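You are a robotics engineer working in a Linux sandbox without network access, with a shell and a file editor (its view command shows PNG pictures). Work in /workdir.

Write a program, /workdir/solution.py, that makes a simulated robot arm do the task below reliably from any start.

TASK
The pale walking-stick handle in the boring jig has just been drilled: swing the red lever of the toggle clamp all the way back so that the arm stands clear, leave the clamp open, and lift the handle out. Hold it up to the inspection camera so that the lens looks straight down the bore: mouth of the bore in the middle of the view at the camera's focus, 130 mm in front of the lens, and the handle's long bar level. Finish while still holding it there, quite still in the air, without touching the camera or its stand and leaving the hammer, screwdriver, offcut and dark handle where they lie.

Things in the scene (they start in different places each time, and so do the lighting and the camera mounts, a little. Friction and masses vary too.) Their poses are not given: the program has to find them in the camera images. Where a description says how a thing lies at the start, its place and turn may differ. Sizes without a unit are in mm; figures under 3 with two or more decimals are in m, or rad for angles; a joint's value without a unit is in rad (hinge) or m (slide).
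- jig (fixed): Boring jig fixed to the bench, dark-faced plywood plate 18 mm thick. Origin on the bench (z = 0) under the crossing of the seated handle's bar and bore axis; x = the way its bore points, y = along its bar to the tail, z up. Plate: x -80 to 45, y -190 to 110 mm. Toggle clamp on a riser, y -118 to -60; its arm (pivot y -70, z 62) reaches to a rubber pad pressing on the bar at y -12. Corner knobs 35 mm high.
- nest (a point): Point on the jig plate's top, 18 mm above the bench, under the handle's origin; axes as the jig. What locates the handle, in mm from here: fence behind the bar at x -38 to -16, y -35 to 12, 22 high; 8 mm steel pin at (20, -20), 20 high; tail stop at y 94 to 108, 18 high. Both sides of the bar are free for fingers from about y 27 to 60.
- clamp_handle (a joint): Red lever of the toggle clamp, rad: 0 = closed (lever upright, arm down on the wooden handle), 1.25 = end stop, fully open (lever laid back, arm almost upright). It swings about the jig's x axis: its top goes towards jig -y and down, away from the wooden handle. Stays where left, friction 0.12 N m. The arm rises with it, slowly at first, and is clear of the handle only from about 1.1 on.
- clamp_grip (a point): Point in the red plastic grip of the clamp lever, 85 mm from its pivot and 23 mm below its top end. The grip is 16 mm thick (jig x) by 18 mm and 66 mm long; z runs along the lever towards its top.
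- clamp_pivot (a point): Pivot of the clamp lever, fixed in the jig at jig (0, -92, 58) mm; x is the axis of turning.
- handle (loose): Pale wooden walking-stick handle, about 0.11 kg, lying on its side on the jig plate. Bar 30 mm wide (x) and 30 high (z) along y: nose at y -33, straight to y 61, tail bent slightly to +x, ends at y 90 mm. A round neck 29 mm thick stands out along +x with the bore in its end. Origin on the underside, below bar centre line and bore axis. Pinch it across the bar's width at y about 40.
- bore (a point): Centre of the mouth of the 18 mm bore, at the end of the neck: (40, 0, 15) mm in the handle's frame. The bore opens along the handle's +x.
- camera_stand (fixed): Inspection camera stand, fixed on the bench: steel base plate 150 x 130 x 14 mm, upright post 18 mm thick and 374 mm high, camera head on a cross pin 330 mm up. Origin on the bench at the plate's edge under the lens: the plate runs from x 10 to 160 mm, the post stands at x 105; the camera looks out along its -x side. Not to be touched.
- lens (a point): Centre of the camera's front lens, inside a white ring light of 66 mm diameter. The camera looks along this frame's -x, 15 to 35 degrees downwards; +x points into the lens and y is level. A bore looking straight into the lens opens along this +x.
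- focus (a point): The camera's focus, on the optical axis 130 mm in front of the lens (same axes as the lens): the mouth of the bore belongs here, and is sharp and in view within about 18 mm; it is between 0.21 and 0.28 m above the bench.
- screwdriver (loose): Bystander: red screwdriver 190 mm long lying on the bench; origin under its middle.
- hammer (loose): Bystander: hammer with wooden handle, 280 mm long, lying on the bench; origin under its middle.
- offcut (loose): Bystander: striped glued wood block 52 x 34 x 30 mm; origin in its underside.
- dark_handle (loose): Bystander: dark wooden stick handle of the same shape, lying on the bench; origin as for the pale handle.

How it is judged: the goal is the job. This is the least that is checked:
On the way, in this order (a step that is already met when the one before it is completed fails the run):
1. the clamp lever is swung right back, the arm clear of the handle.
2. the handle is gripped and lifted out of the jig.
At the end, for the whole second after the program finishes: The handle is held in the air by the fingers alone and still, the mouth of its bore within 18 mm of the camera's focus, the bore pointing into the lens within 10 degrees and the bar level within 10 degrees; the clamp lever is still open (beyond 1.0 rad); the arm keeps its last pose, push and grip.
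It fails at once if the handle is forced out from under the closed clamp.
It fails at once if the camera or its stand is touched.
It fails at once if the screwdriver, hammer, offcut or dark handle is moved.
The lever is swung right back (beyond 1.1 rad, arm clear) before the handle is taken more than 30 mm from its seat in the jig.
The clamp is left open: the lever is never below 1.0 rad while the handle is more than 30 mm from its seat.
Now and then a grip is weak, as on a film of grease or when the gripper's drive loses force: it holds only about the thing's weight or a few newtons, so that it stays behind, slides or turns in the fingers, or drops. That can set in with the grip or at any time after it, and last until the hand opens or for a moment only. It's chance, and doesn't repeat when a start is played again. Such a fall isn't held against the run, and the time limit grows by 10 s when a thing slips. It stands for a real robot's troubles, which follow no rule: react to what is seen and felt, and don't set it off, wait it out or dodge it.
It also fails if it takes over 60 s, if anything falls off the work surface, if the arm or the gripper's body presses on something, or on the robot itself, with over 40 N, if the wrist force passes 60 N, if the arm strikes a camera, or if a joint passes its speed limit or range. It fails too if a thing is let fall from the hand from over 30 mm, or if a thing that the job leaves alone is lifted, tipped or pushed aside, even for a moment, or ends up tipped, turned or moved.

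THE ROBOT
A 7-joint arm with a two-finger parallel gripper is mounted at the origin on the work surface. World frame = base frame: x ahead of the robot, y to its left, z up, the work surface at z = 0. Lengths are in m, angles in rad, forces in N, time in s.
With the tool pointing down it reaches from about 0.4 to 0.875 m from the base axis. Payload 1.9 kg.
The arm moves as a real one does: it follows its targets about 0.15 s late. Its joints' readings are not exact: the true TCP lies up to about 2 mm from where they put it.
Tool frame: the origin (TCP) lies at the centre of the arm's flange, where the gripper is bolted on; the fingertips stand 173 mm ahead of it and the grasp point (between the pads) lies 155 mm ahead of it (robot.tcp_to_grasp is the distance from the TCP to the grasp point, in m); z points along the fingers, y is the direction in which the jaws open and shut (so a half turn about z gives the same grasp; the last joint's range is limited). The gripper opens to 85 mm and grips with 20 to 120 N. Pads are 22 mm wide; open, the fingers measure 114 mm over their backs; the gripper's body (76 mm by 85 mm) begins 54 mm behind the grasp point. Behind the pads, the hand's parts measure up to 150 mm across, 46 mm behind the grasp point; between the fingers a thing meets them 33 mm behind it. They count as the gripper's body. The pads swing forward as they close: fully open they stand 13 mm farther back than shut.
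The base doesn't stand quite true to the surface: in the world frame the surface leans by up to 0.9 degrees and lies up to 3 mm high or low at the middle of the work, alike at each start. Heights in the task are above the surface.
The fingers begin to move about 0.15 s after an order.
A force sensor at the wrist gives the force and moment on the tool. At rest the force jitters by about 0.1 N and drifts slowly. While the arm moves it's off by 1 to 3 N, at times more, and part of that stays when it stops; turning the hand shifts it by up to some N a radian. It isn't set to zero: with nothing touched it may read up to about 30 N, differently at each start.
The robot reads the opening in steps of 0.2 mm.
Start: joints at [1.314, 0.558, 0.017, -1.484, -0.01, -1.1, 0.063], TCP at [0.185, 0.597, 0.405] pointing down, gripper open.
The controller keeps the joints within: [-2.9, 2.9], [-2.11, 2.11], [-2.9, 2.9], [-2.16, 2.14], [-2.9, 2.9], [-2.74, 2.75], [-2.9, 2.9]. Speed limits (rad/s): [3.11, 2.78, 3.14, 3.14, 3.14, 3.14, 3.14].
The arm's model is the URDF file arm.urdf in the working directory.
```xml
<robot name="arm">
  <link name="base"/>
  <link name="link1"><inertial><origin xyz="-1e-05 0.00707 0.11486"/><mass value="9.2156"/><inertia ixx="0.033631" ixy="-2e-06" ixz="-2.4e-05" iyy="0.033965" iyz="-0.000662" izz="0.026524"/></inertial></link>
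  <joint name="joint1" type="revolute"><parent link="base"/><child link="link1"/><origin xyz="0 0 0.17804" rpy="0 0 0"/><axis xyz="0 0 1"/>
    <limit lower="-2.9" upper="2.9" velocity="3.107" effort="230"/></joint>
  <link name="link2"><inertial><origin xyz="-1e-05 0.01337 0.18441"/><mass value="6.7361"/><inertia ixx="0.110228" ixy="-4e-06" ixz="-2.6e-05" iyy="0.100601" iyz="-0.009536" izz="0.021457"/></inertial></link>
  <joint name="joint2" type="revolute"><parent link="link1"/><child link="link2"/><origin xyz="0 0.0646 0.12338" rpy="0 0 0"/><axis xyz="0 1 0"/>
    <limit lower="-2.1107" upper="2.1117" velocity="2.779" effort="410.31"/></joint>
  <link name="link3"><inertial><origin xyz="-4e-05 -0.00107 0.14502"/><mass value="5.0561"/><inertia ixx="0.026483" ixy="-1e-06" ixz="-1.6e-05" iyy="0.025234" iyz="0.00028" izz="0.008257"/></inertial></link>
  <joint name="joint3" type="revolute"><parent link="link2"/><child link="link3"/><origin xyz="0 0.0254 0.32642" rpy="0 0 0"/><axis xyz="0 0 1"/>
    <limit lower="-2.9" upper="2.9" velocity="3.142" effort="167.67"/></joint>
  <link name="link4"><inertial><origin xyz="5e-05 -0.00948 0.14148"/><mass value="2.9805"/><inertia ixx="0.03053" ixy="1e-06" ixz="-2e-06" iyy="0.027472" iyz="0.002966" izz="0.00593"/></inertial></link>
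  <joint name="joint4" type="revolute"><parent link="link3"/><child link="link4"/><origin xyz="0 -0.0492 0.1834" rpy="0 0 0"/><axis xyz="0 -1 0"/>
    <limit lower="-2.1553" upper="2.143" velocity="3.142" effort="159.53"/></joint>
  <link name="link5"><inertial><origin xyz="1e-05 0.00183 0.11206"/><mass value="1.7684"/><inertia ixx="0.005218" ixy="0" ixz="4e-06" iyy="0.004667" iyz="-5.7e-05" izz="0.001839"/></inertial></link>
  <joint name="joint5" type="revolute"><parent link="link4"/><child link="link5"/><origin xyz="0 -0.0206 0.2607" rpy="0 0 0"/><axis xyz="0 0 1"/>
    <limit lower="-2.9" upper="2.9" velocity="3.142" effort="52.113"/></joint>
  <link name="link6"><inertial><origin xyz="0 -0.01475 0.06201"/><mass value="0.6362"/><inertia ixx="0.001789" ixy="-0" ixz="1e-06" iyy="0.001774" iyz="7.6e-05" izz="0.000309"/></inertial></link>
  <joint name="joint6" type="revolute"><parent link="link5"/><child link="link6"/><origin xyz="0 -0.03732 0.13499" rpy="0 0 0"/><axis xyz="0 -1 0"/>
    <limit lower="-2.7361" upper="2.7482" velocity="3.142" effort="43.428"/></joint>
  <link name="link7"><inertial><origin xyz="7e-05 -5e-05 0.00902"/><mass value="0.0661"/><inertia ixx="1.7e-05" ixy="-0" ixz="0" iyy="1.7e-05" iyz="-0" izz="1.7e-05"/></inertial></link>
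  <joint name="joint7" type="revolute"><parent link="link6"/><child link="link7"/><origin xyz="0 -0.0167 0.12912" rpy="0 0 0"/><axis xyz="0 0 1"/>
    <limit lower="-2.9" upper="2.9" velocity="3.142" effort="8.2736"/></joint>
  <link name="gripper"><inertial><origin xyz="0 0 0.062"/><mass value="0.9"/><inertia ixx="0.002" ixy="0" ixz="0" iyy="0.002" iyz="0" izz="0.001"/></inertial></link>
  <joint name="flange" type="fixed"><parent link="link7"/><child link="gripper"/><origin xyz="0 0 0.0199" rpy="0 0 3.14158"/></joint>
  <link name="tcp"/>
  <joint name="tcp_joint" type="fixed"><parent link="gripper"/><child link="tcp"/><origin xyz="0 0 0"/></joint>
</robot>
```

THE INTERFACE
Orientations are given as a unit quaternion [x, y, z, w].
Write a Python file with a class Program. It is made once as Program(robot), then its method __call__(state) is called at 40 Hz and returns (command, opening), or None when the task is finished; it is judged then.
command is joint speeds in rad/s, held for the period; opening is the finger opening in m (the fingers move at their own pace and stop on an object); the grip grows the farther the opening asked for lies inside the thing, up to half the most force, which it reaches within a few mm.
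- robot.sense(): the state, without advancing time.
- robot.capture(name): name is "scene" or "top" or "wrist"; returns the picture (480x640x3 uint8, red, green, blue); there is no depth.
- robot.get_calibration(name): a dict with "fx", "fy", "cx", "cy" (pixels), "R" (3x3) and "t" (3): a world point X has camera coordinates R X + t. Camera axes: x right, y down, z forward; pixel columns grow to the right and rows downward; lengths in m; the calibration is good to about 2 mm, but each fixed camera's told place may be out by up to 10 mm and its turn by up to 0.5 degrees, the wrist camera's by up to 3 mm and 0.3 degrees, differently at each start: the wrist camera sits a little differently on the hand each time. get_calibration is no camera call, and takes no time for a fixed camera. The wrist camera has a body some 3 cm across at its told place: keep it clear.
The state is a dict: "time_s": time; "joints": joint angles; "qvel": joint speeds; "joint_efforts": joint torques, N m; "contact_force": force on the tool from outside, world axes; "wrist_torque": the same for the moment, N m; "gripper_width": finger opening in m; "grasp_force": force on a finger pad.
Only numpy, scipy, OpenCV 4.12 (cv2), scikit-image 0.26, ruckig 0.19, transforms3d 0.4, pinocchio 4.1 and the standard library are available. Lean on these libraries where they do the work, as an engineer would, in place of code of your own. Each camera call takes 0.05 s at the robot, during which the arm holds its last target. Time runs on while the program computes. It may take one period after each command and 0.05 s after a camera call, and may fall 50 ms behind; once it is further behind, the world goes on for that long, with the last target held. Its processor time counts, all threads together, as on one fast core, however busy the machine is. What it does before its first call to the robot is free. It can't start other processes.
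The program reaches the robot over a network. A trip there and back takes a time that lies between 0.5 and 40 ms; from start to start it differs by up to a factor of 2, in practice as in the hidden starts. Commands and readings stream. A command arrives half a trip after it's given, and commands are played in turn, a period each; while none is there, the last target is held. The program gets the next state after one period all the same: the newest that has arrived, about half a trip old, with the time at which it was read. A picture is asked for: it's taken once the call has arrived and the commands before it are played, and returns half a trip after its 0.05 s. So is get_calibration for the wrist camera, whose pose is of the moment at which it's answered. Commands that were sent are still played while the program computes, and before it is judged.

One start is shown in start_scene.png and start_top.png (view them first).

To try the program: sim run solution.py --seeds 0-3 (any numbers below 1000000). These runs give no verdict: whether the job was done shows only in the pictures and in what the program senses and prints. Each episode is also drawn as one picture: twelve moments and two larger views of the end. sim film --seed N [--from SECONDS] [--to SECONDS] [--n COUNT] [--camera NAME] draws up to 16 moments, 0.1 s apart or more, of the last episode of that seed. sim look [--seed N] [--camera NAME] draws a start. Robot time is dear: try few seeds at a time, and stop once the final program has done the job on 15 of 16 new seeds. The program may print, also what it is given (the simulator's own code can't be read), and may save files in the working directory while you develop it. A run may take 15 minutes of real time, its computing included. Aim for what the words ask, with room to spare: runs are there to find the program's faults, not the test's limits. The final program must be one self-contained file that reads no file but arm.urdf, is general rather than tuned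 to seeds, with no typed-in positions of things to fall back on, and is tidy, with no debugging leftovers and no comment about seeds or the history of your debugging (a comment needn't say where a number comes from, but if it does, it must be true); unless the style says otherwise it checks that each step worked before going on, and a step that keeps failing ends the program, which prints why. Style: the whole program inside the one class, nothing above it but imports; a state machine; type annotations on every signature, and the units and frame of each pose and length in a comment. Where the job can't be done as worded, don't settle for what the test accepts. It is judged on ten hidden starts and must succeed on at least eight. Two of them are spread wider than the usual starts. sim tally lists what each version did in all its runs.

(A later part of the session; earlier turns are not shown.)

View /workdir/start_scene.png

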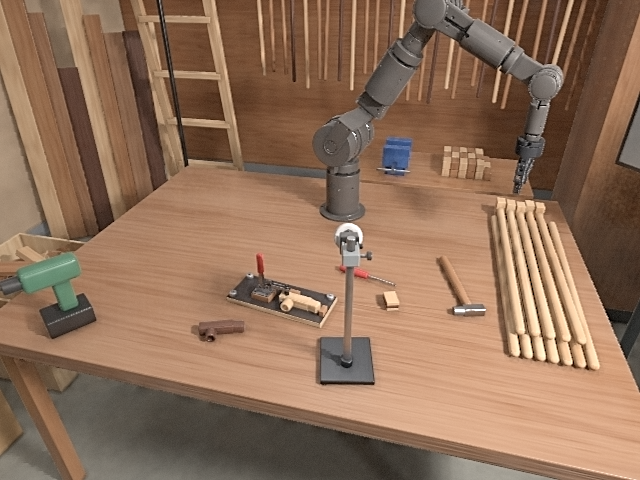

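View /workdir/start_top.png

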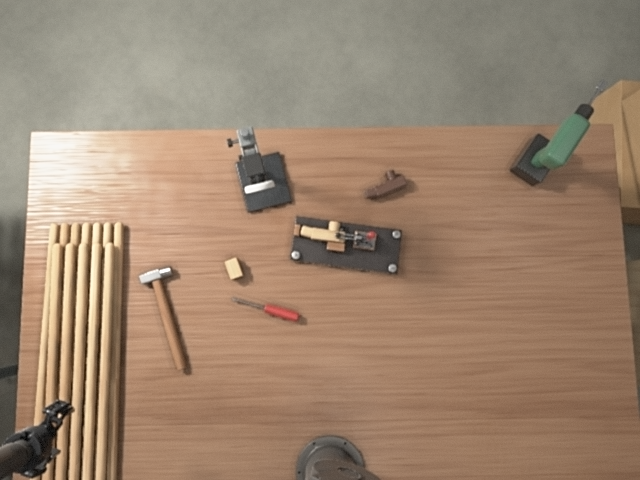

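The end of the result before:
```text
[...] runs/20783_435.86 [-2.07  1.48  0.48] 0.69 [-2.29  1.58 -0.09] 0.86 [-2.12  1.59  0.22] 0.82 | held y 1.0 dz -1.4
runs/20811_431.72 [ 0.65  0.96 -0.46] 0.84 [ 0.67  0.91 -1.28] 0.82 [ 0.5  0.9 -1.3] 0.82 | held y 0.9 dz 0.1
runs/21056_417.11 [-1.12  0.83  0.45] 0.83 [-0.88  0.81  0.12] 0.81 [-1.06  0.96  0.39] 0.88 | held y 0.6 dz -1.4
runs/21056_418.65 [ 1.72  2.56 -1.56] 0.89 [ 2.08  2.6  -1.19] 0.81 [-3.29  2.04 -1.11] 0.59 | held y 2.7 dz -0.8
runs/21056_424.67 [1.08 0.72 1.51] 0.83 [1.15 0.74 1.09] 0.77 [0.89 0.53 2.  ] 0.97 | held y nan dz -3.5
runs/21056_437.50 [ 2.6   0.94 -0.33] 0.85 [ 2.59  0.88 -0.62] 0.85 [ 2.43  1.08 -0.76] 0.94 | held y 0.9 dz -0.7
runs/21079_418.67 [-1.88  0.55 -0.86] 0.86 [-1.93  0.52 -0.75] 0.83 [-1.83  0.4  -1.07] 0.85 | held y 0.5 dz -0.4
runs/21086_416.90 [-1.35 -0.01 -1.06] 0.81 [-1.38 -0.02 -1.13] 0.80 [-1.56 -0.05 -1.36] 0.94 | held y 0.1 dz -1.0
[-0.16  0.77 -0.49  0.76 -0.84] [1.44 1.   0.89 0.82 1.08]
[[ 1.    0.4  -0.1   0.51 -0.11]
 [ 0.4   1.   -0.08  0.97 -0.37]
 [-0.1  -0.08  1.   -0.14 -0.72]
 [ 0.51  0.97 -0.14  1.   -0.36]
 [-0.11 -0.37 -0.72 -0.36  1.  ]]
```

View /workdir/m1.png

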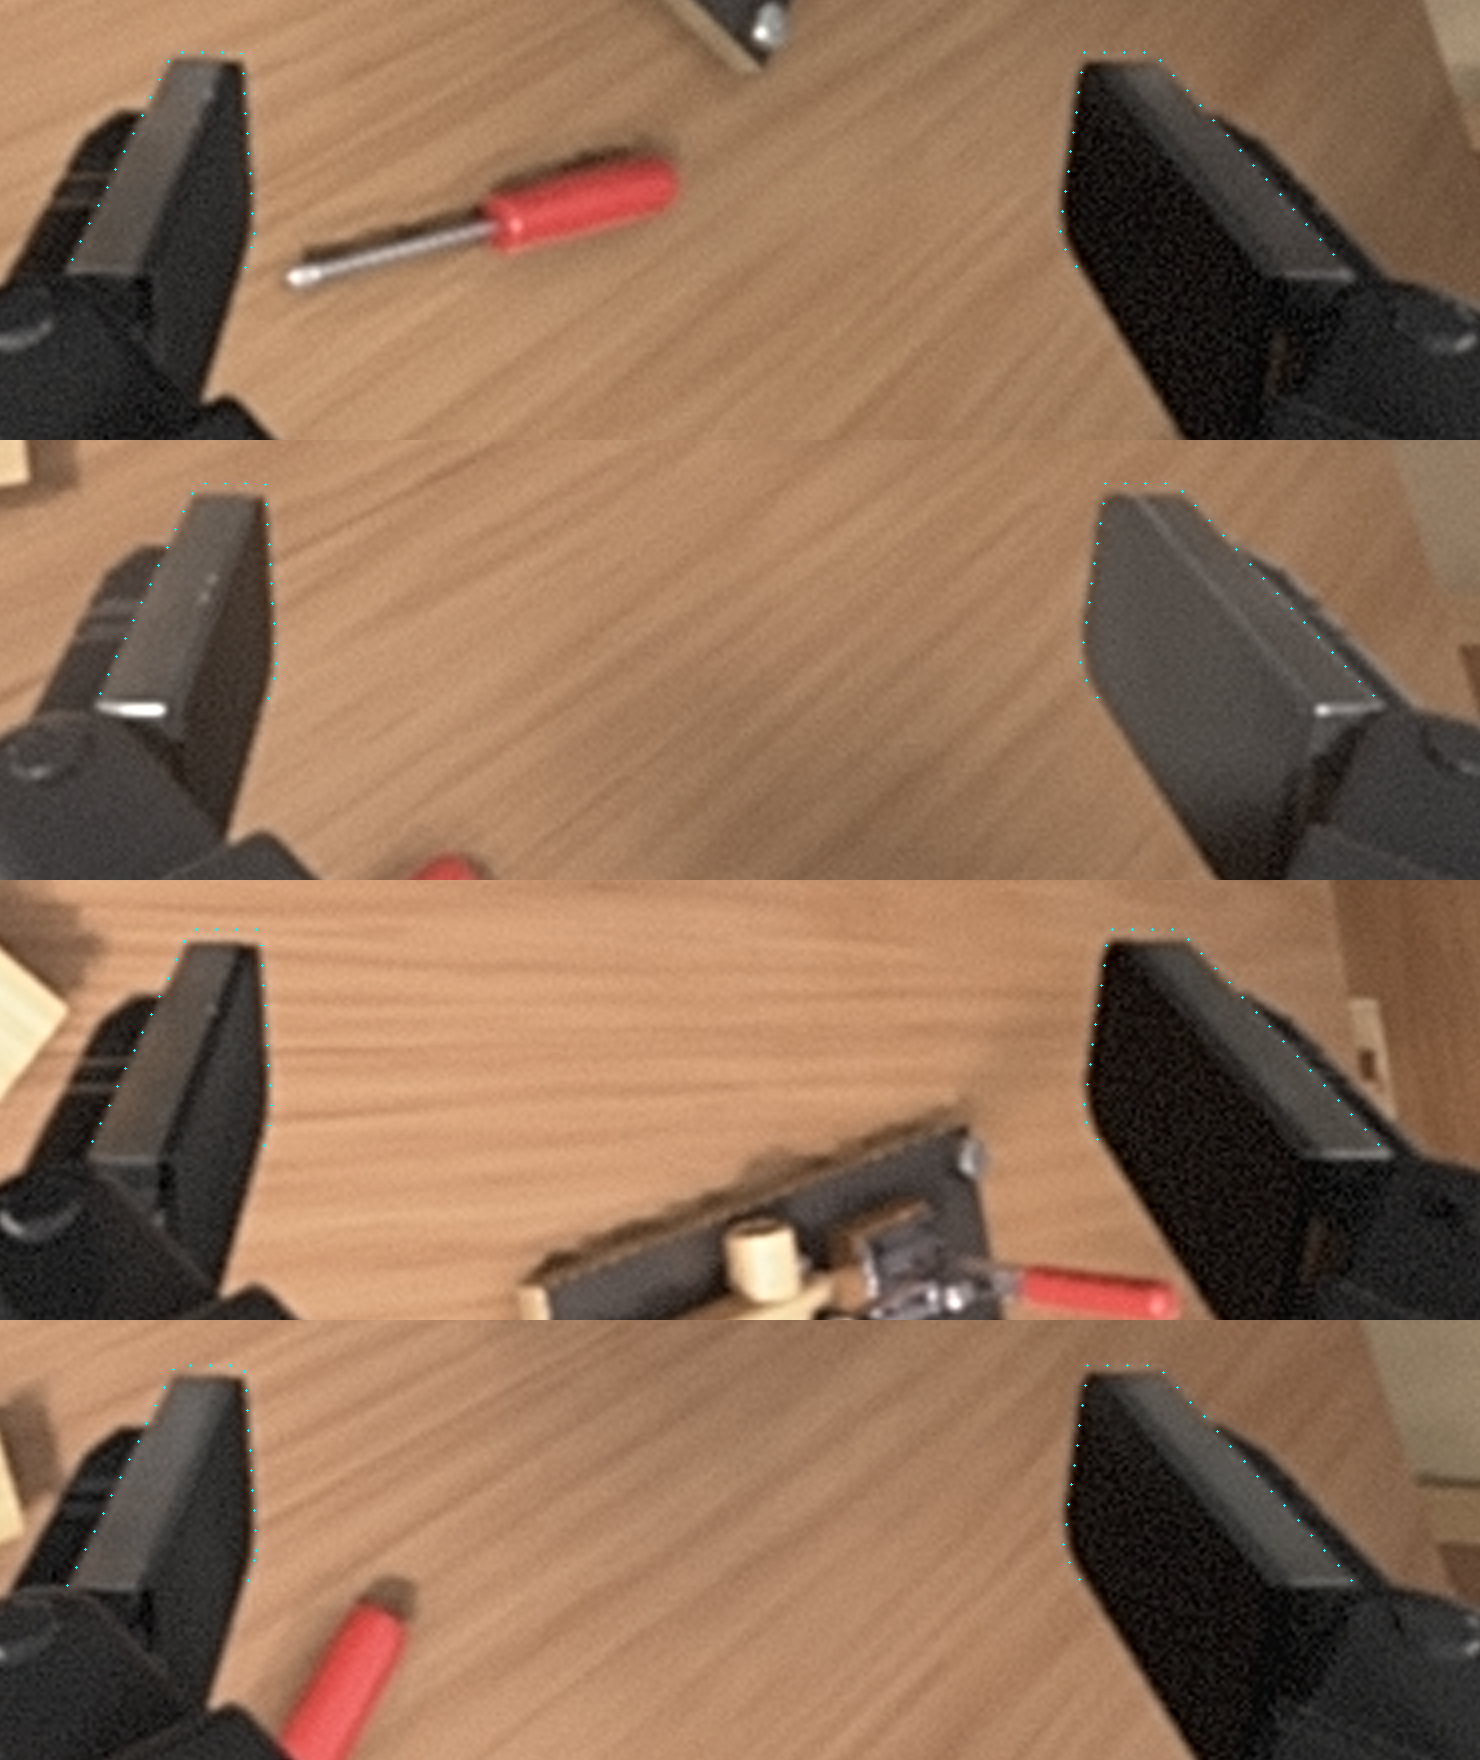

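```bash
cd /workdir && cat -n solution.py | sed -n 1,520p
```

```bash
cd /workdir && cat dev/pad.py; cat dev/ed.py; cat dev/t0.py; cat dev/rec.py; ls dev runs
```

```text
     1	from enum import Enum, auto
     2	from itertools import product
     3	from typing import Any, Callable, Generator, NamedTuple, Optional, Sequence
     4	
     5	import cv2
     6	import numpy as np
     7	import pinocchio as pin
     8	import ruckig
     9	from scipy.interpolate import CubicSpline
    10	from scipy.optimize import approx_fprime, least_squares
    11	from scipy.spatial.distance import cdist
    12	from scipy.spatial.transform import Rotation
    13	
    14	
    15	class Program:
    16	    """Opens the toggle clamp, lifts the handle out and shows its bore to the inspection camera.
    17	
    18	    A state machine: each state is a generator that yields joint speeds and returns the next state.
    19	
    20	    Units are m, rad, N and s, except where a comment says mm or px. A pose is a 4x4 matrix, in
    21	    the world frame unless a comment names another. The jig, stand, lens and tool frames are those
    22	    of the task. The handle frame is the task's, raised 15 mm so that x is the axis of the bore.
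    23	    The sizes given to `box` and `cylinder` are in mm, and a fit's `spread` is in m and rad.
    24	    """
    25	
    26	    class State(Enum):
    27	        SURVEY = auto()
    28	        MEASURE_CAMERA = auto()
    29	        MEASURE_JIG = auto()
    30	        OPEN_CLAMP = auto()
    31	        CHECK_CLAMP = auto()
    32	        MEASURE_HANDLE = auto()
    33	        GRASP = auto()
    34	        LIFT = auto()
    35	        PRESENT = auto()
    36	        CHECK_HOLD = auto()
    37	        SET_DOWN = auto()
    38	        SEARCH = auto()
    39	        TIP_OVER = auto()
    40	        DONE = auto()
    41	
    42	    class Failure(Exception):
    43	        """The job cannot go on; the message says why."""
    44	
    45	    class View(NamedTuple):
    46	        image: np.ndarray  # RGB
    47	        matrix: np.ndarray  # 3x4, world point (m) to pixel
    48	        rows: float  # px; the picture above this row is free of the fingers
    49	        cues: dict[str, np.ndarray]  # per material, a map in which its outline shows
    50	
    51	    Steps = Generator[np.ndarray, None, Any]
    52	    Parts = list[tuple[np.ndarray, str]]  # convex solids: corner points (m) and their cue's name
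    53	    Guard = Optional[Callable[[], bool]]
    54	
    55	    PERIOD = 0.025  # s
    56	    MAX_VISITS = 6  # entries into one state before the program gives up
    57	    JOINT_SPEED = 1.8  # rad/s
    58	    JOINT_MARGIN = 0.05  # rad kept from the ends of each joint's range
    59	    STAND_MARGIN = 0.035  # m of air wanted between the robot and the camera stand
    60	    ROOMY = 0.02  # m of that air below which another pose is looked for
    61	    FIRM = 45.0  # N on a pad; a sound grip gives about 60
    62	    CREEP = 0.008  # m/s, for moves that are to end in a contact
    63	    TOUCH = 6.0  # N at the wrist that count as a contact
    64	    GOOD_FIT = 0.6  # share of an outline that must lie on edges for a fit to be believed
    65	    FAIR_FIT = 0.45  # the same for the jig, whose outline the shut clamp partly hides
    66	
    67	    # Tool axes in the frame of the thing below it: fingers down, jaws along x, camera towards -y.
    68	    DOWN = np.array([[0.0, -1, 0, 0], [-1, 0, 0, 0], [0, 0, -1, 0], [0, 0, 0, 1]])
    69	    FINGERTIP = 0.173  # m along tool z
    70	    PAD_HALF_WIDTH = 0.011  # m along tool x
    71	    OPEN, AJAR, SHUT, GRIP = 0.085, 0.052, 0.004, 0.020  # finger openings, m
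    72	    CARRY_HEIGHT = 0.19  # m of the grasp point above the bench: clear of the open clamp
    73	    BAR_WIDTH = 0.030  # m
    74	    PINCH_ALONG, PINCH_ABOVE = 0.040, 0.006  # grasp point, m: handle y, and above the bar's axis
    75	    BAR_MIDDLE = np.array([0.0, 0.028, 0.0])  # m, handle frame
    76	    SEAT = (0.0, 0.0, 0.033)  # origin of the seated handle, m, jig frame
    77	    LEVER_PIVOT = (0.0, -0.092, 0.058)  # m, jig frame
    78	    LEVER_STOP = 1.25  # rad
    79	    HEAD_PIN = (0.063, 0.0, 0.330)  # m, stand frame; x measured in wrist pictures
    80	    PIN_TO_LENS = 0.071  # m, measured in wrist pictures
    81	    LENS_TO_HANDLE = 0.130 + 0.040  # m: lens to focus, and mouth of the bore to handle origin
    82	
    83	    # The bench is mapped on a grid over the arm's workspace: world x along columns, y along rows.
    84	    MAP_ORIGIN = np.array([0.15, -0.70])  # m
    85	    MAP_CELL = 0.004  # m
    86	    MAP_SHAPE = (350, 240)
    87	
    88	    def __init__(self, robot: Any) -> None:
    89	        cv2.setNumThreads(1)
    90	        self.robot = robot
    91	        self.model = pin.buildModelFromUrdf("arm.urdf")
    92	        self.data = self.model.createData()
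    93	        self.tcp = self.model.getFrameId("tcp")
    94	        self.tool_to_grasp = self.pose((0, 0, robot.tcp_to_grasp))  # tool frame
    95	
    96	        # Shapes, each in its thing's frame; sizes that the task leaves out are from wrist pictures.
    97	        self.jig_shape = [(self.box((-80, 45), (-190, 110), (18, 18)), "grey")]
    98	        self.stand_shape = [(self.box((10, 160), (-65, 65), (0, 14)), "grey")]
    99	        ring = np.vstack([self.cylinder((0, 12.5), 31), self.cylinder((2, 10.5), 33)])
   100	        self.head_shape = [(ring, "colour"), (self.cylinder((12, 34), 15), "colour"),  # lens frame
   101	                           (self.box((33.5, 77.5), (-20, 20), (-19, 19), 2), "colour")]
   102	        self.lever_shape = [(self.box((-8, 8), (-9, 9), (42, 108), 6), "red")]  # from its pivot
   103	        neck = np.vstack([self.cylinder((10, 38), 14.6), self.cylinder((40,), 12.7)])
   104	        bend = self.pose((0.001, 0.061, 0), (0, 0, -0.14))  # the tail's root, handle frame
   105	        tail = self.apply(bend, self.box((-13, 13), (-8, 29), (-13, 13), 4.5))
   106	        self.bar_and_neck = [(self.box((-15, 15), (-33, 61), (-15, 15), 4.5), "wood"), (neck, "wood")]
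   107	        self.handle_shape = self.bar_and_neck + [(tail, "wood")]
   108	
   109	        # Balls that cover the stand (stand frame) and the robot (frames of joints 4 to 7): x, y, z
   110	        # and radius in m. The wrist's motor housing stands out along the axis of joint 6.
   111	        post = [(0.105, 0, z, 0.015) for z in np.arange(0.02, 0.38, 0.025)]
   112	        head = [(0.003, 0, 0.30, 0.045), (0.05, 0, 0.325, 0.035), (0.1, 0.01, 0.335, 0.045)]
   113	        self.stand_balls = np.array(post + head)
   114	        self.arm_balls = {
   115	            4: np.array([(0, y, 0, 0.075) for y in (0, 0.05, 0.1)]
   116	                        + [(0, 0, z, 0.06) for z in (0.08, 0.16, 0.24)]),
   117	            5: np.array([(0, 0, z, 0.05) for z in (0.02, 0.07)]),
   118	            6: np.array([(0, y, 0, 0.05) for y in (0, 0.035, 0.07)] + [(0, -0.015, 0.06, 0.045)]),
   119	            7: np.array([(0, 0, 0, 0.045), (0, 0, 0.045, 0.05), (0, 0, 0.09, 0.055)]
   120	                        + [(0, side * y, z, radius) for side in (-1, 1)
   121	                           for y, z, radius in ((0.045, 0.13, 0.035), (0.04, 0.175, 0.025))])}
   122	
   123	        self.sensed: dict[str, Any] = {}
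   124	        self.target = np.zeros(7)  # commanded joint angles, rad
   125	        self.home = np.zeros(7)  # joint angles at the start, rad
   126	        self.opening = self.OPEN
   127	        self.mount = np.eye(4)  # wrist camera, tool frame
   128	        self.hand_matrix = np.eye(3, 4)  # tool frame (m) to wrist camera pixels
   129	        self.jig = self.stand = self.lens = self.handle = np.eye(4)  # world frame
   130	        self.held = np.eye(4)  # handle as the wrist camera sees it, tool frame
   131	        self.lever = 0.0  # rad
   132	        self.stop_felt = False  # the last push ended against the lever's end stop
   133	        self.top_offset = np.zeros(2)  # m, world x and y: wrist camera's places less the top's
   134	        self.first_top: Optional[Program.View] = None
   135	        self.earlier_view: Optional[Program.View] = None  # the first of the two views of the handle
   136	        self.seated = True  # the handle has not been touched yet
   137	        self.empty_force = 0.0  # N along world z that the wrist read just before the grip
   138	        self.shifts = 0  # times the handle has moved in the present grip
   139	        self.steps = self.run()
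   140	
   141	    def __call__(self, state: dict[str, Any]) -> Optional[tuple[np.ndarray, float]]:
   142	        self.sensed = state
   143	        speeds = next(self.steps, None)
   144	        if speeds is None:
   145	            return None
   146	        self.target = self.target + speeds * self.PERIOD
   147	        return speeds, self.opening
   148	
   149	    def run(self) -> Steps:
   150	        """Runs the states in turn until the job is done or one of them keeps failing."""
   151	        self.target = self.home = np.array(self.sensed["joints"])
   152	        visits = dict.fromkeys(self.State, 0)
   153	        state = self.State.SURVEY
   154	        try:
   155	            while state is not self.State.DONE:
   156	                visits[state] += 1
   157	                if visits[state] > self.MAX_VISITS:
   158	                    raise self.Failure(f"no success in {self.MAX_VISITS} tries")
   159	                state = yield from getattr(self, state.name.lower())()
   160	        except self.Failure as reason:
   161	            self.say(f"giving up in {state.name}: {reason}")
   162	
   163	    def say(self, text: str) -> None:
   164	        print(f"{self.sensed['time_s']:5.1f} s  {text}")
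   165	
   166	    # ---------------------------------------------------------------- states
   167	
   168	    def survey(self) -> Steps:
   169	        """Finds the jig and the camera stand roughly, by their dark plates and the white ring."""
   170	        yield from self.wait(self.PERIOD)
   171	        top, scene = self.capture("top"), self.capture("scene")
   172	        self.first_top = top
   173	        wrist = self.robot.get_calibration("wrist")
   174	        self.mount = np.linalg.inv(self.extrinsics(wrist) @ self.forward(self.sensed["joints"]))
   175	        self.hand_matrix = self.intrinsics(wrist) @ np.linalg.inv(self.mount)
   176	        top_dark, top_white = self.dark_and_white(top.image)
   177	        scene_dark, _ = self.dark_and_white(scene.image)
   178	        # Patterns are rows of x from, x to, y from, y to (mm, the thing's frame) and a weight.
   179	        self.jig, jig_match = self.match([
   180	            (self.to_map(top_dark, top, 0.018),
   181	             [(-100, 65, -210, 130, -1), (-80, 45, -190, 110, 1),
   182	              (-15, 15, -10, 90, -3), (-20, 20, -120, -10, 0)])])
   183	        plate = (self.to_map(top_dark, top, 0.014) + self.to_map(scene_dark, scene, 0.014)) / 2
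   184	        self.stand, stand_match = self.match([
   185	            (plate, [(-10, 180, -85, 85, -1), (10, 160, -65, 65, 1)]),
   186	            (self.to_map(top_white, top, 0.31), [(-45, 50, -60, 60, -1), (-20, 20, -35, 35, 1)])])
   187	        if jig_match < 0.25 or stand_match < 0.15:
   188	            self.say(f"poor match of jig ({jig_match:.2f}) or stand ({stand_match:.2f})")
   189	            return self.State.SURVEY
   190	        return self.State.MEASURE_CAMERA
   191	
   192	    def measure_camera(self) -> Steps:
   193	        """Fits the camera stand in wrist views from the side and above, and a third if in doubt."""
   194	        aim = (0.04, 0, 0.265)  # m, stand frame, as are the eyes below
   195	        views = [(yield from self.look(self.stand, (-0.03, 0.23, 0.48), aim, (1, 0, 0.5)))]
   196	        for eye in ((-0.12, 0, 0.56), (-0.06, -0.17, 0.54)):
   197	            views.append((yield from self.look(self.stand, eye, aim)))
   198	            score = self.fit_stand(views)
   199	            self.say(f"camera dips {np.degrees(np.arcsin(self.lens[2, 0])):.1f} deg (fit {score:.2f})")
   200	            if score > self.GOOD_FIT + 0.1:
   201	                break
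   202	        return self.State.MEASURE_JIG if score > self.GOOD_FIT else self.State.MEASURE_CAMERA
   203	
   204	    def measure_jig(self) -> Steps:
   205	        """Fits the jig's plate, lever and handle together in a wrist view from above."""
   206	        view = yield from self.look(self.jig, (0, -0.05, 0.49), (0, -0.06, 0.02))
   207	        shape = self.jig_shape + self.lever_parts(self.lever) + self.place(self.pose(self.SEAT), self.handle_shape)
   208	        jig, score = self.fit_pose([view], shape, self.around(self.jig, 0.012), (0.01, 0.01, 0.002, 0, 0, 0.05))
   209	        self.say(f"jig at {np.round(jig[:3, 3], 3)} m (fit {score:.2f})")
   210	        self.top_offset += jig[:2, 3] - self.jig[:2, 3]
   211	        self.jig, self.handle = jig, jig @ self.pose(self.SEAT)
   212	        return self.State.OPEN_CLAMP if score > self.FAIR_FIT else self.State.MEASURE_JIG
   213	
   214	    def open_clamp(self) -> Steps:
   215	        """Pushes the lever along its arc with the shut fingertips until the end stop is felt."""
   216	        def pusher(angle: float, gap: float = 0.0) -> np.ndarray:
   217	            """The tool with its fingertips' edge `gap` (m) off the grip, 90 mm from the pivot."""
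   218	            edge = self.apply(self.pose(self.LEVER_PIVOT, (angle, 0, 0)), np.array([0, 0.009 + gap, 0.09]))
   219	            return self.jig @ self.pose(edge + (0, self.PAD_HALF_WIDTH, self.FINGERTIP)) @ self.DOWN
   220	
   221	        self.opening = self.SHUT
   222	        start = pusher(self.lever, 0.010)
   223	        yield from self.travel(self.raised(start, 0.04))
   224	        yield from self.settle()
   225	        if (yield from self.move(start, 0.08, self.force_guard(self.TOUCH))):
   226	            yield from self.move(self.raised(start, 0.06), 0.1)
   227	            self.say("the fingers met something on the way to the lever")
   228	            return self.State.MEASURE_JIG
   229	        near_stop = max(self.lever, self.LEVER_STOP - 0.10)
   230	        swing = [pusher(a) for a in np.linspace(self.lever, near_stop, 12)]
   231	        self.stop_felt = False
   232	        if not (yield from self.trace(swing, 0.07, self.force_guard(2.5 * self.TOUCH))):
   233	            yield from self.settle()
   234	            rest = [pusher(a) for a in np.linspace(near_stop, self.LEVER_STOP + 0.10, 5)[1:]]
   235	            self.stop_felt = yield from self.trace(rest, 1.5 * self.CREEP, self.force_guard(0.7 * self.TOUCH))
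   236	        yield from self.move(self.raised(self.forward(self.target), 0.07), 0.15)
   237	        return self.State.CHECK_CLAMP
   238	
   239	    def check_clamp(self) -> Steps:
   240	        """Measures the lever's angle, and has it pushed again if it is not right back."""
   241	        self.opening = self.AJAR
   242	        view = yield from self.look(self.jig, (0.10, -0.06, 0.47), (0, -0.075, 0.05))
   243	        self.jig, _ = self.fit_pose([view], self.jig_shape, [self.jig], (0.003, 0.003, 0.001, 0, 0, 0.01), 6)
< truncated lines 244-292 >
...m self.settle()
   293	        held, seen = self.measure_held(self.held)
   294	        if not stopped and seen and self.grip_is_firm() and not self.has_shifted(held, self.held):
   295	            return self.State.PRESENT
   296	        self.say(f"the handle is not following the fingers ({self.sensed['grasp_force']:.0f} N)")
   297	        if not self.hand_is_empty():
   298	            yield from self.move(self.raised(start, -0.002), 1.5 * self.CREEP, self.force_guard(self.TOUCH))
   299	        return (yield from self.let_go())
   300	
   301	    def present(self) -> Steps:
   302	        """Carries the handle to the focus, stopping at once if the grip gives."""
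   303	        if not (yield from self.rise(self.grip_is_failing)):
   304	            yield from self.travel(self.showing_pose(self.held), 0.3, self.grip_is_failing)
   305	        return self.State.CHECK_HOLD
   306	
   307	    def check_hold(self) -> Steps:
   308	        """Ends the job if the handle is seen to be in place and still; else decides the remedy."""
   309	        yield from self.settle()
   310	        if self.hand_is_empty():
   311	            self.say("the handle has dropped")
   312	            self.handle = self.forward(self.target) @ self.held
   313	            short_fall = self.handle[2, 3] < 0.12
   314	            return (yield from self.let_go()) if short_fall else self.State.SEARCH
   315	        first, _ = self.measure_held(self.held)
   316	        yield from self.wait(0.3)
   317	        held, seen = self.measure_held(first)
   318	        yield from self.wait(2 * self.PERIOD)
   319	        if self.hand_is_empty():
   320	            return self.State.CHECK_HOLD
   321	        sliding = self.has_shifted(held, first, 0.5)
   322	        if sliding or self.has_shifted(held, self.held):
   323	            self.say("the handle has moved in the fingers")
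   324	            self.held = held
   325	            self.shifts += 1
   326	        if not seen or not self.grip_is_firm() or self.shifts > 1 or not self.can_show(self.held):
   327	            self.say(f"the grip will not do ({self.sensed['grasp_force']:.0f} N); setting the handle down")
   328	            return self.State.SET_DOWN
   329	        tool = self.forward(np.array(self.sensed["joints"]))
   330	        distance, angle = self.difference(tool @ self.held, self.showing_pose(self.held) @ self.held)
   331	        if sliding or distance > 0.005 or angle > np.radians(2.5):
   332	            return self.State.PRESENT
   333	        self.say("done: the bore is at the focus and the handle is still")
   334	        return self.State.DONE
   335	
   336	    def set_down(self) -> Steps:
   337	        """Lays the handle on a free part of the bench, to be gripped afresh."""
   338	        tilt = np.clip(np.arctan2(self.held[2, 1], -self.held[0, 1]), -0.8, 0.8)  # rad, bar in the hand
   339	        if not (yield from self.carry_to_bench(tilt if self.grip_is_firm() else 0.0)):
   340	            return self.State.SEARCH
   341	        self.held, seen = self.measure_held(self.held)
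   342	        return (yield from self.put_down(seen))
   343	
   344	    def search(self) -> Steps:
   345	        """Finds a lost handle as what has turned paler in the top view, with the arm out of sight."""
   346	        self.opening = self.OPEN
   347	        yield from self.rise()
   348	        yield from self.travel(self.forward(self.home), 0.6)
   349	        yield from self.settle()
   350	        top = self.capture("top")
   351	        before = self.first_top.image[..., 1].astype(np.float32)
   352	        for corners, _ in self.place(self.jig @ self.pose(self.SEAT), self.handle_shape):
   353	            pixels = self.project(top.matrix, corners - (*self.top_offset, 0))
   354	            cv2.fillConvexPoly(before, cv2.convexHull(pixels.round().astype(np.int32)), 70)  # bare plate
   355	        red, green, blue = cv2.split(top.image.astype(np.float32) + 1)
   356	        gain = green / (before + 1)
   357	        paler = np.clip((gain / np.median(gain) - 1.05) / 0.15, 0, 1) * (green > 0.7 * red) * (red > 1.15 * blue)
   358	        bar, quality = self.match([(self.to_map(paler.astype(np.float32), top, 0.025),
   359	                                    [(-45, 45, -80, 80, -1), (-14, 14, -60, 60, 1)])])
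   360	        if quality < 0.15:
   361	            self.say("the handle is not in sight")
   362	            return self.State.SEARCH
   363	        bar[:2, 3] += self.top_offset
   364	        bar[2, 3] = self.support_height(bar[:3, 3]) + self.BAR_WIDTH / 2
   365	        self.seated = False
   366	        return (yield from self.look_again(bar))
   367	
   368	    def tip_over(self) -> Steps:
   369	        """Takes a handle whose bore points up by its round neck, and rolls it onto its side."""
   370	        roll = 0.9  # rad; it topples from about 0.7
   371	        neck = self.bar_frame(self.handle) @ self.pose((0, -self.BAR_MIDDLE[1], 0.023))  # for the fingertips
   372	        for lean, heading in product((0.45, 0.25, 0.0), (-np.pi / 2, np.pi / 2)):
   373	            grasp = neck @ self.pose(turn=(lean, 0, heading)) @ self.DOWN @ self.pose((0, 0, -self.FINGERTIP))
   374	            if self.can_reach(grasp, self.ROOMY):
   375	                break
   376	        if not (yield from self.pinch(grasp)):
   377	            return (yield from self.let_go())
   378	        if not (yield from self.carry_to_bench(lean - roll)):
   379	            return self.State.SEARCH
   380	        return (yield from self.put_down(True))
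   381	
   382	    # ---------------------------------------------------------------- steps that states share
   383	
   384	    def pinch(self, grasp: np.ndarray) -> Steps:
   385	        """Comes down to a tool pose and shuts the fingers on the handle; returns whether they hold it."""
   386	        if not self.can_reach(grasp, 0.0):
   387	            raise self.Failure("the handle lies out of reach or too close to the camera stand")
   388	        if self.difference(self.forward(self.target), grasp)[1] > 0.8:  # a big turn is made high up
   389	            yield from self.travel(grasp @ self.pose((0, 0, -0.08)))
   390	        yield from self.travel(grasp @ self.pose((0, 0, -0.030)), 0.25)
   391	        yield from self.settle()
   392	        blocked = yield from self.move(grasp, 0.04 if self.seated else 0.018, self.force_guard(self.TOUCH))
   393	        yield from self.settle()
   394	        self.seated = False
   395	        if blocked and self.forward(self.target)[2, 3] - grasp[2, 3] > 0.010:
   396	            self.say("the fingers met something on the way to the handle")
   397	            return False
   398	        self.held = np.linalg.inv(self.forward(self.target)) @ self.handle
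   399	        self.empty_force = self.sensed["contact_force"][2]
   400	        self.opening = self.BAR_WIDTH + 0.001
   401	        yield from self.wait(0.3)
   402	        while self.sensed["grasp_force"] < 3 and self.opening > self.BAR_WIDTH - 0.003:
   403	            self.opening -= 0.0001
   404	            yield np.zeros(7)
   405	        # The pads swing forward as they squeeze: the hand rises so as not to press the handle down.
   406	        yield from self.move(self.raised(self.forward(self.target), 0.004), 0.02)
   407	        self.opening = self.GRIP
   408	        yield from self.wait(0.35)
   409	        if self.grip_is_failing():
   410	            self.say(f"poor grip: {self.sensed['gripper_width']:.4f} m, {self.sensed['grasp_force']:.0f} N")
   411	        return self.grip_is_firm()
   412	
   413	    def carry_to_bench(self, lean: float) -> Steps:
   414	        """Takes the handle above a free spot, the hand turned `lean` (rad) about the jaws' direction.
   415	
   416	        Returns whether the handle is still in the hand.
   417	        """
   418	        tool = self.forward(self.target)
   419	        spot = self.free_spot((tool @ self.tool_to_grasp)[:2, 3])
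   420	        heading = np.arctan2(-tool[1, 1], -tool[0, 1])
   421	        goals = [self.pose((*spot, self.jig[2, 3]), (lean, 0, heading + turn)) @ self.DOWN
   422	                 @ np.linalg.inv(self.tool_to_grasp) for turn in (0, 0.8, -0.8, 1.6, -1.6, 2.4, -2.4, np.pi)]
   423	        room = self.free_room()
   424	
   425	        def drawbacks(goal: np.ndarray) -> tuple[bool, bool, float]:
   426	            """In order of weight: out of reach, the hand over other things, and the joints' travel (rad)."""
   427	            low = self.raised(goal, 0.02)
   428	            return (not self.can_reach(low, 0.03), room[self.cell(low[:2, 3])] < 0.03,
   429	                    np.abs(self.inverse(low, self.posture(low)) - self.target).max())
   430	
   431	        goal = min(goals, key=drawbacks)
   432	        dropped = ((yield from self.rise(self.hand_is_empty))
   433	                   or (yield from self.travel(self.raised(goal, self.CARRY_HEIGHT), 0.3, self.hand_is_empty))
   434	                   or (yield from self.travel(self.raised(goal, 0.10), 0.25, self.hand_is_empty)))
   435	        yield from self.settle()
   436	        return not dropped
   437	
   438	    def put_down(self, known: bool) -> Steps:
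   439	        """Lowers the handle until it is felt to land, quickly at first if its pose is `known`."""
   440	        tool = self.forward(self.target)
   441	        tips = self.apply(tool, np.array([(side * self.PAD_HALF_WIDTH, 0, self.FINGERTIP) for side in (-1, 1)]))
   442	        corners = np.vstack([tips] + [points for points, _ in self.place(tool @ self.held, self.handle_shape)])
   443	        bench = self.jig[2, 3]
   444	        if known:
   445	            yield from self.move(self.raised(tool, bench + 0.007 - corners[:, 2].min()), 0.12)
   446	            yield from self.settle()
   447	        # A handle that hangs from a weak grip gives way, and is laid flat as the hand goes on down.
   448	        for height, speed in ((0.015, 2 * self.CREEP), (0.001, self.CREEP)):  # of the fingertips, m
   449	            goal = self.raised(tool, bench + height - tips[:, 2].min())
   450	            speed = self.CREEP if known and self.grip_is_firm() else speed
   451	            if goal[2, 3] < self.forward(self.target)[2, 3] and (
   452	                    yield from self.move(goal, speed, self.force_guard(0.8 * self.TOUCH))):
   453	                break
   454	        self.handle = self.forward(self.target) @ self.held
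   455	        return (yield from self.let_go())
   456	
   457	    def let_go(self) -> Steps:
   458	        """Opens the fingers, backs away and looks where the handle lies; returns the next state."""
   459	        self.opening = self.AJAR
   460	        yield from self.wait(0.5)
   461	        yield from self.move(self.forward(self.target) @ self.pose((0, 0, -0.05)), 0.2)
   462	        yield from self.rise()
   463	        return (yield from self.look_again(self.bar_frame(self.handle)))
   464	
   465	    def look_again(self, bar: np.ndarray) -> Steps:
   466	        """Works out how the handle lies from a guess of its bar (origin mid-bar, y along it)."""
   467	        view = yield from self.look(self.facing(bar), (-0.08, -0.06, 0.32), (0, 0, 0))
   468	        guesses = [bar @ self.pose((x, y, 0), (0, roll, end)) @ self.pose(-self.BAR_MIDDLE)
   469	                   for end, roll, x, y in product((0, np.pi), (0, np.pi, -np.pi / 2),
   470	                                                  (-0.01, 0.01), (-0.008, 0.008))]
   471	        self.handle, score = self.fit_loose_handle([view], guesses)
   472	        self.earlier_view = view
   473	        return self.State.MEASURE_HANDLE if score > self.GOOD_FIT else self.State.SEARCH
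   474	
   475	    def look(self, frame: np.ndarray, eye: Sequence[float], aim: Sequence[float],
   476	             up: Sequence[float] = (0, -1, 0)) -> Steps:
   477	        """Returns a wrist view of `aim` from `eye` (m, in `frame`), or from farther off the stand."""
   478	        away = self.apply(frame, np.array(eye)) - (self.stand @ self.pose(self.HEAD_PIN))[:3, 3]
   479	        away = frame[:3, :3].T @ (away * (1, 1, 0)) / np.linalg.norm(away[:2])
   480	        for retreat in np.arange(0, 0.2, 0.04):  # m
   481	            camera = self.pose(eye + retreat * away)
   482	            ahead = (aim - camera[:3, 3]) / np.linalg.norm(aim - camera[:3, 3])
   483	            right = np.cross(ahead, up) / np.linalg.norm(np.cross(ahead, up))
   484	            camera[:3, :3] = np.column_stack([right, np.cross(ahead, right), ahead])
   485	            above_fingers = self.pose(turn=(-0.26, 0, 0))  # puts `aim` in the picture's upper half
   486	            tool = frame @ camera @ above_fingers @ np.linalg.inv(self.mount)
   487	            if self.room_at(tool) > self.ROOMY:
   488	                break
   489	        yield from self.travel(tool)
   490	        yield from self.settle()
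   491	        return self.capture("wrist")
   492	
   493	    def rise(self, guard: Guard = None) -> Steps:
   494	        """Takes the grasp point up to carrying height; returns whether `guard` stopped it."""
   495	        tool = self.forward(self.target)
   496	        lack = self.jig[2, 3] + self.CARRY_HEIGHT - (tool @ self.tool_to_grasp)[2, 3]
   497	        if lack < 0.02:
   498	            return False
   499	        for retreat in (0, 0.03, 0.06, 0.09):  # m from the camera head, if it is in the way
   500	            goal = self.pose(self.stand[:3, :3] @ (-retreat, 0, lack)) @ tool
   501	            if self.room_at(goal) > self.ROOMY:
   502	                break
   503	        return (yield from self.travel(goal, 0.25, guard))
   504	
   505	    # ---------------------------------------------------------------- the handle and the hand
   506	
   507	    def bar_frame(self, handle: np.ndarray) -> np.ndarray:
   508	        """A level frame mid-bar, y towards the tail, at the height of a handle that lies flat there."""
   509	        middle = self.apply(handle, self.BAR_MIDDLE)
   510	        return self.pose((*middle[:2], self.support_height(middle) + self.BAR_WIDTH / 2),
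   511	                         (0, 0, np.arctan2(-handle[0, 1], handle[1, 1])))
   512	
   513	    def grasp_pose(self) -> np.ndarray:
   514	        """The tool square to the bar, its camera over the nose; leaning if reach or room call for it."""
   515	        along, level = self.handle[:3, 1], self.bar_frame(self.handle)[:3, :3]
   516	        faces = np.hstack([self.handle[:3, [0, 2]], -self.handle[:3, [0, 2]]])
   517	        upper = faces[:, np.argmax(faces[2])]
   518	        tilt = pin.log3(np.column_stack([np.cross(along, upper), along, upper]) @ level.T)
   519	        pinch = self.pose(self.handle[:3, 3] + self.PINCH_ALONG * along + self.PINCH_ABOVE * upper)
   520	        pinch[:3, :3] = pin.exp3(tilt * 0.4 / max(0.4, np.linalg.norm(tilt))) @ level  # tilted 0.4 rad at most
```

```text
exec(open('dev/off.py').read())
o=[];rows=[];seen=set()
for d in sorted(glob.glob('runs/2*')):
    if d[-6:] in seen: continue
    seen.add(d[-6:]);L=log(d);S=shots(d);c=[i for i,s in enumerate(S) if s['by']=='check_clamp']
    t=S[c[0]]['t'];z=min((P.forward(l['joints'])@[0,0,.173,1])[2] for l in L if t-5<l['time_s']<t)
    dz=1e3*S[c[0]]['jig'][2,3]-(1e3*z-94.9);h=[s for s in S if s['by']=='measure_held'];hy=1e3*h[0]['held'][1,3] if h else np.nan
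    K=np.array([[352.442,0,319.06,0],[0,352.442,237.594,0],[0,0,1,0]]);M=K@np.linalg.inv(S[2]['mount']);V=[]
    for s in S[2:5]:
        v=view(s)._replace(matrix=M,rows=P.project(M,np.array([-.011,0,.150]))[1]);V.append(v)
    def sh(p):
        return P.place(P.pose(p[:3]/1e3),[(P.box((-11,11),(k*42.7,k*(42.7+p[3])),(110,160)),'colour') for k in(-1,1)])
    R_=[P.best_of([P.fit([v],sh,np.array([a,b,0,7.]),(2,2,2,.01),6) for a in(-1.5,1.5) for b in(-1.5,1.5)]) for v in V]
    print(d,*[f'{r[0][:3]} {r[1]:.2f}' for r in R_],f'| held y {hy:.1f} dz {dz:.1f}');rows.append([*np.median([r[0][:3] for r in R_],0),hy,dz])
    if len(o)<4: o.append(draw(V[0],sh(R_[0][0]),4,(190,290,560,400)))
rows=np.array(rows);print(np.nanmean(rows,0),np.nanstd(rows,0));ok=~np.isnan(rows[:,3]);print(np.corrcoef(rows[ok].T));mont(o,1)
import re
s=open('solution.py').read()
def rep(a,b,n=1):
    global s
    assert s.count(a)>=1,a
    assert n==0 or s.count(a)==n,(a,s.count(a))
    s=s.replace(a,b)
def method(name,text):
    global s
    m=re.search(r'(    @staticmethod\n)?    def '+name+r'\(.*?(?=\n    (def |@static|# ---)|\Z)',s,re.S); assert m,name
    s=s[:m.start()]+text.strip('\n')+'\n'+s[m.end():]
def save(): open('solution.py','w').write(s)
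exec(open('dev/rec.py').read())
class Program(Rec): pass
# development wrapper: records pictures, fits and sensor log
import os, pickle, time, sys
exec(open('solution.py').read().replace('class Program:','class Sol:').replace('Program.View','Any').replace('Program.Parts','Any'))
class Rec(Sol):
    def __init__(s,robot):
        super().__init__(robot); s.dir=None; s.n=0; s.buf=[]
    def __call__(s,st):
        r=super().__call__(st)
        s.buf.append(dict(st,qc=s.target.copy(),op=s.opening))
        if s.dir:
            with open(s.dir+'/log.pkl','ab') as f:
                for b in s.buf: pickle.dump(b,f)
            s.buf=[]
        return r
    def keep(s,name,v):
        if s.dir is None:
            s.dir=f"runs/{int(time.time())%100000}_{abs(v.matrix[0,3]):.2f}"; os.makedirs(s.dir,exist_ok=True); print(s.dir)
        f=sys._getframe(2); by=f.f_code.co_name
        if by=='look': by=f.f_back.f_code.co_name
        pickle.dump(dict(name=name,by=by,im=v.image,matrix=v.matrix,rows=v.rows,t=s.sensed['time_s'],q=s.sensed['joints'],
            **{k:getattr(s,k) for k in 'mount jig stand lens handle held top_offset'.split()}),open(f'{s.dir}/{s.n:02d}.pkl','wb')); s.n+=1
        return v
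    def capture(s,name): return s.keep(name,super().capture(name))
    def hand_view(s): return s.keep('hand',super().hand_view())
    def measure_held(s,b):
        h,seen=super().measure_held(b); d,a=s.difference(h,s.held)
        s.say(f'   held {np.round(1e3*h[:3,3],1)} tilt {np.degrees(np.arcsin(h[2,1])):.1f} seen {seen} d {d*1e3:.1f} {np.degrees(a):.1f} w {s.sensed["gripper_width"]:.4f} f {s.sensed["grasp_force"]:.1f}')
        return h,seen
    def check_hold(s):
        nxt=yield from super().check_hold()
        if nxt is s.State.DONE: s.capture('scene'); s.capture('top')
        return nxt
dev:
base.py
base2.py
cam.py
coarse.py
dry.py
ed.py
f1.py
f2.py
fit.py
hd.py
iA.py
iB.py
iC.py
iD.py
iT.py
iT0.3.py
iT0.65.py
ih.py
inj.py
lg.py
mont.py
off.py
p0.py
p1.py
p2.py
p3.py
p4.py
pad.py
reach.py
rec.py
sd.py
t0.py
t1.py
t2.py
t3.py
ver.py

runs:
19498_416.35
19614_408.98
19614_431.72
19762_431.72
19763_431.76
20036_408.98
20036_431.76
20037_414.07
20037_415.39
20110_433.10
20150_416.26
20204_426.13
20336_416.26
20456_416.26
20508_416.26
20509_422.94
20559_421.67
20640_416.26
20691_421.67
20783_435.86
20811_431.72
21056_417.11
21056_418.65
21056_424.67
21056_437.50
21079_418.67
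21086_416.90
```

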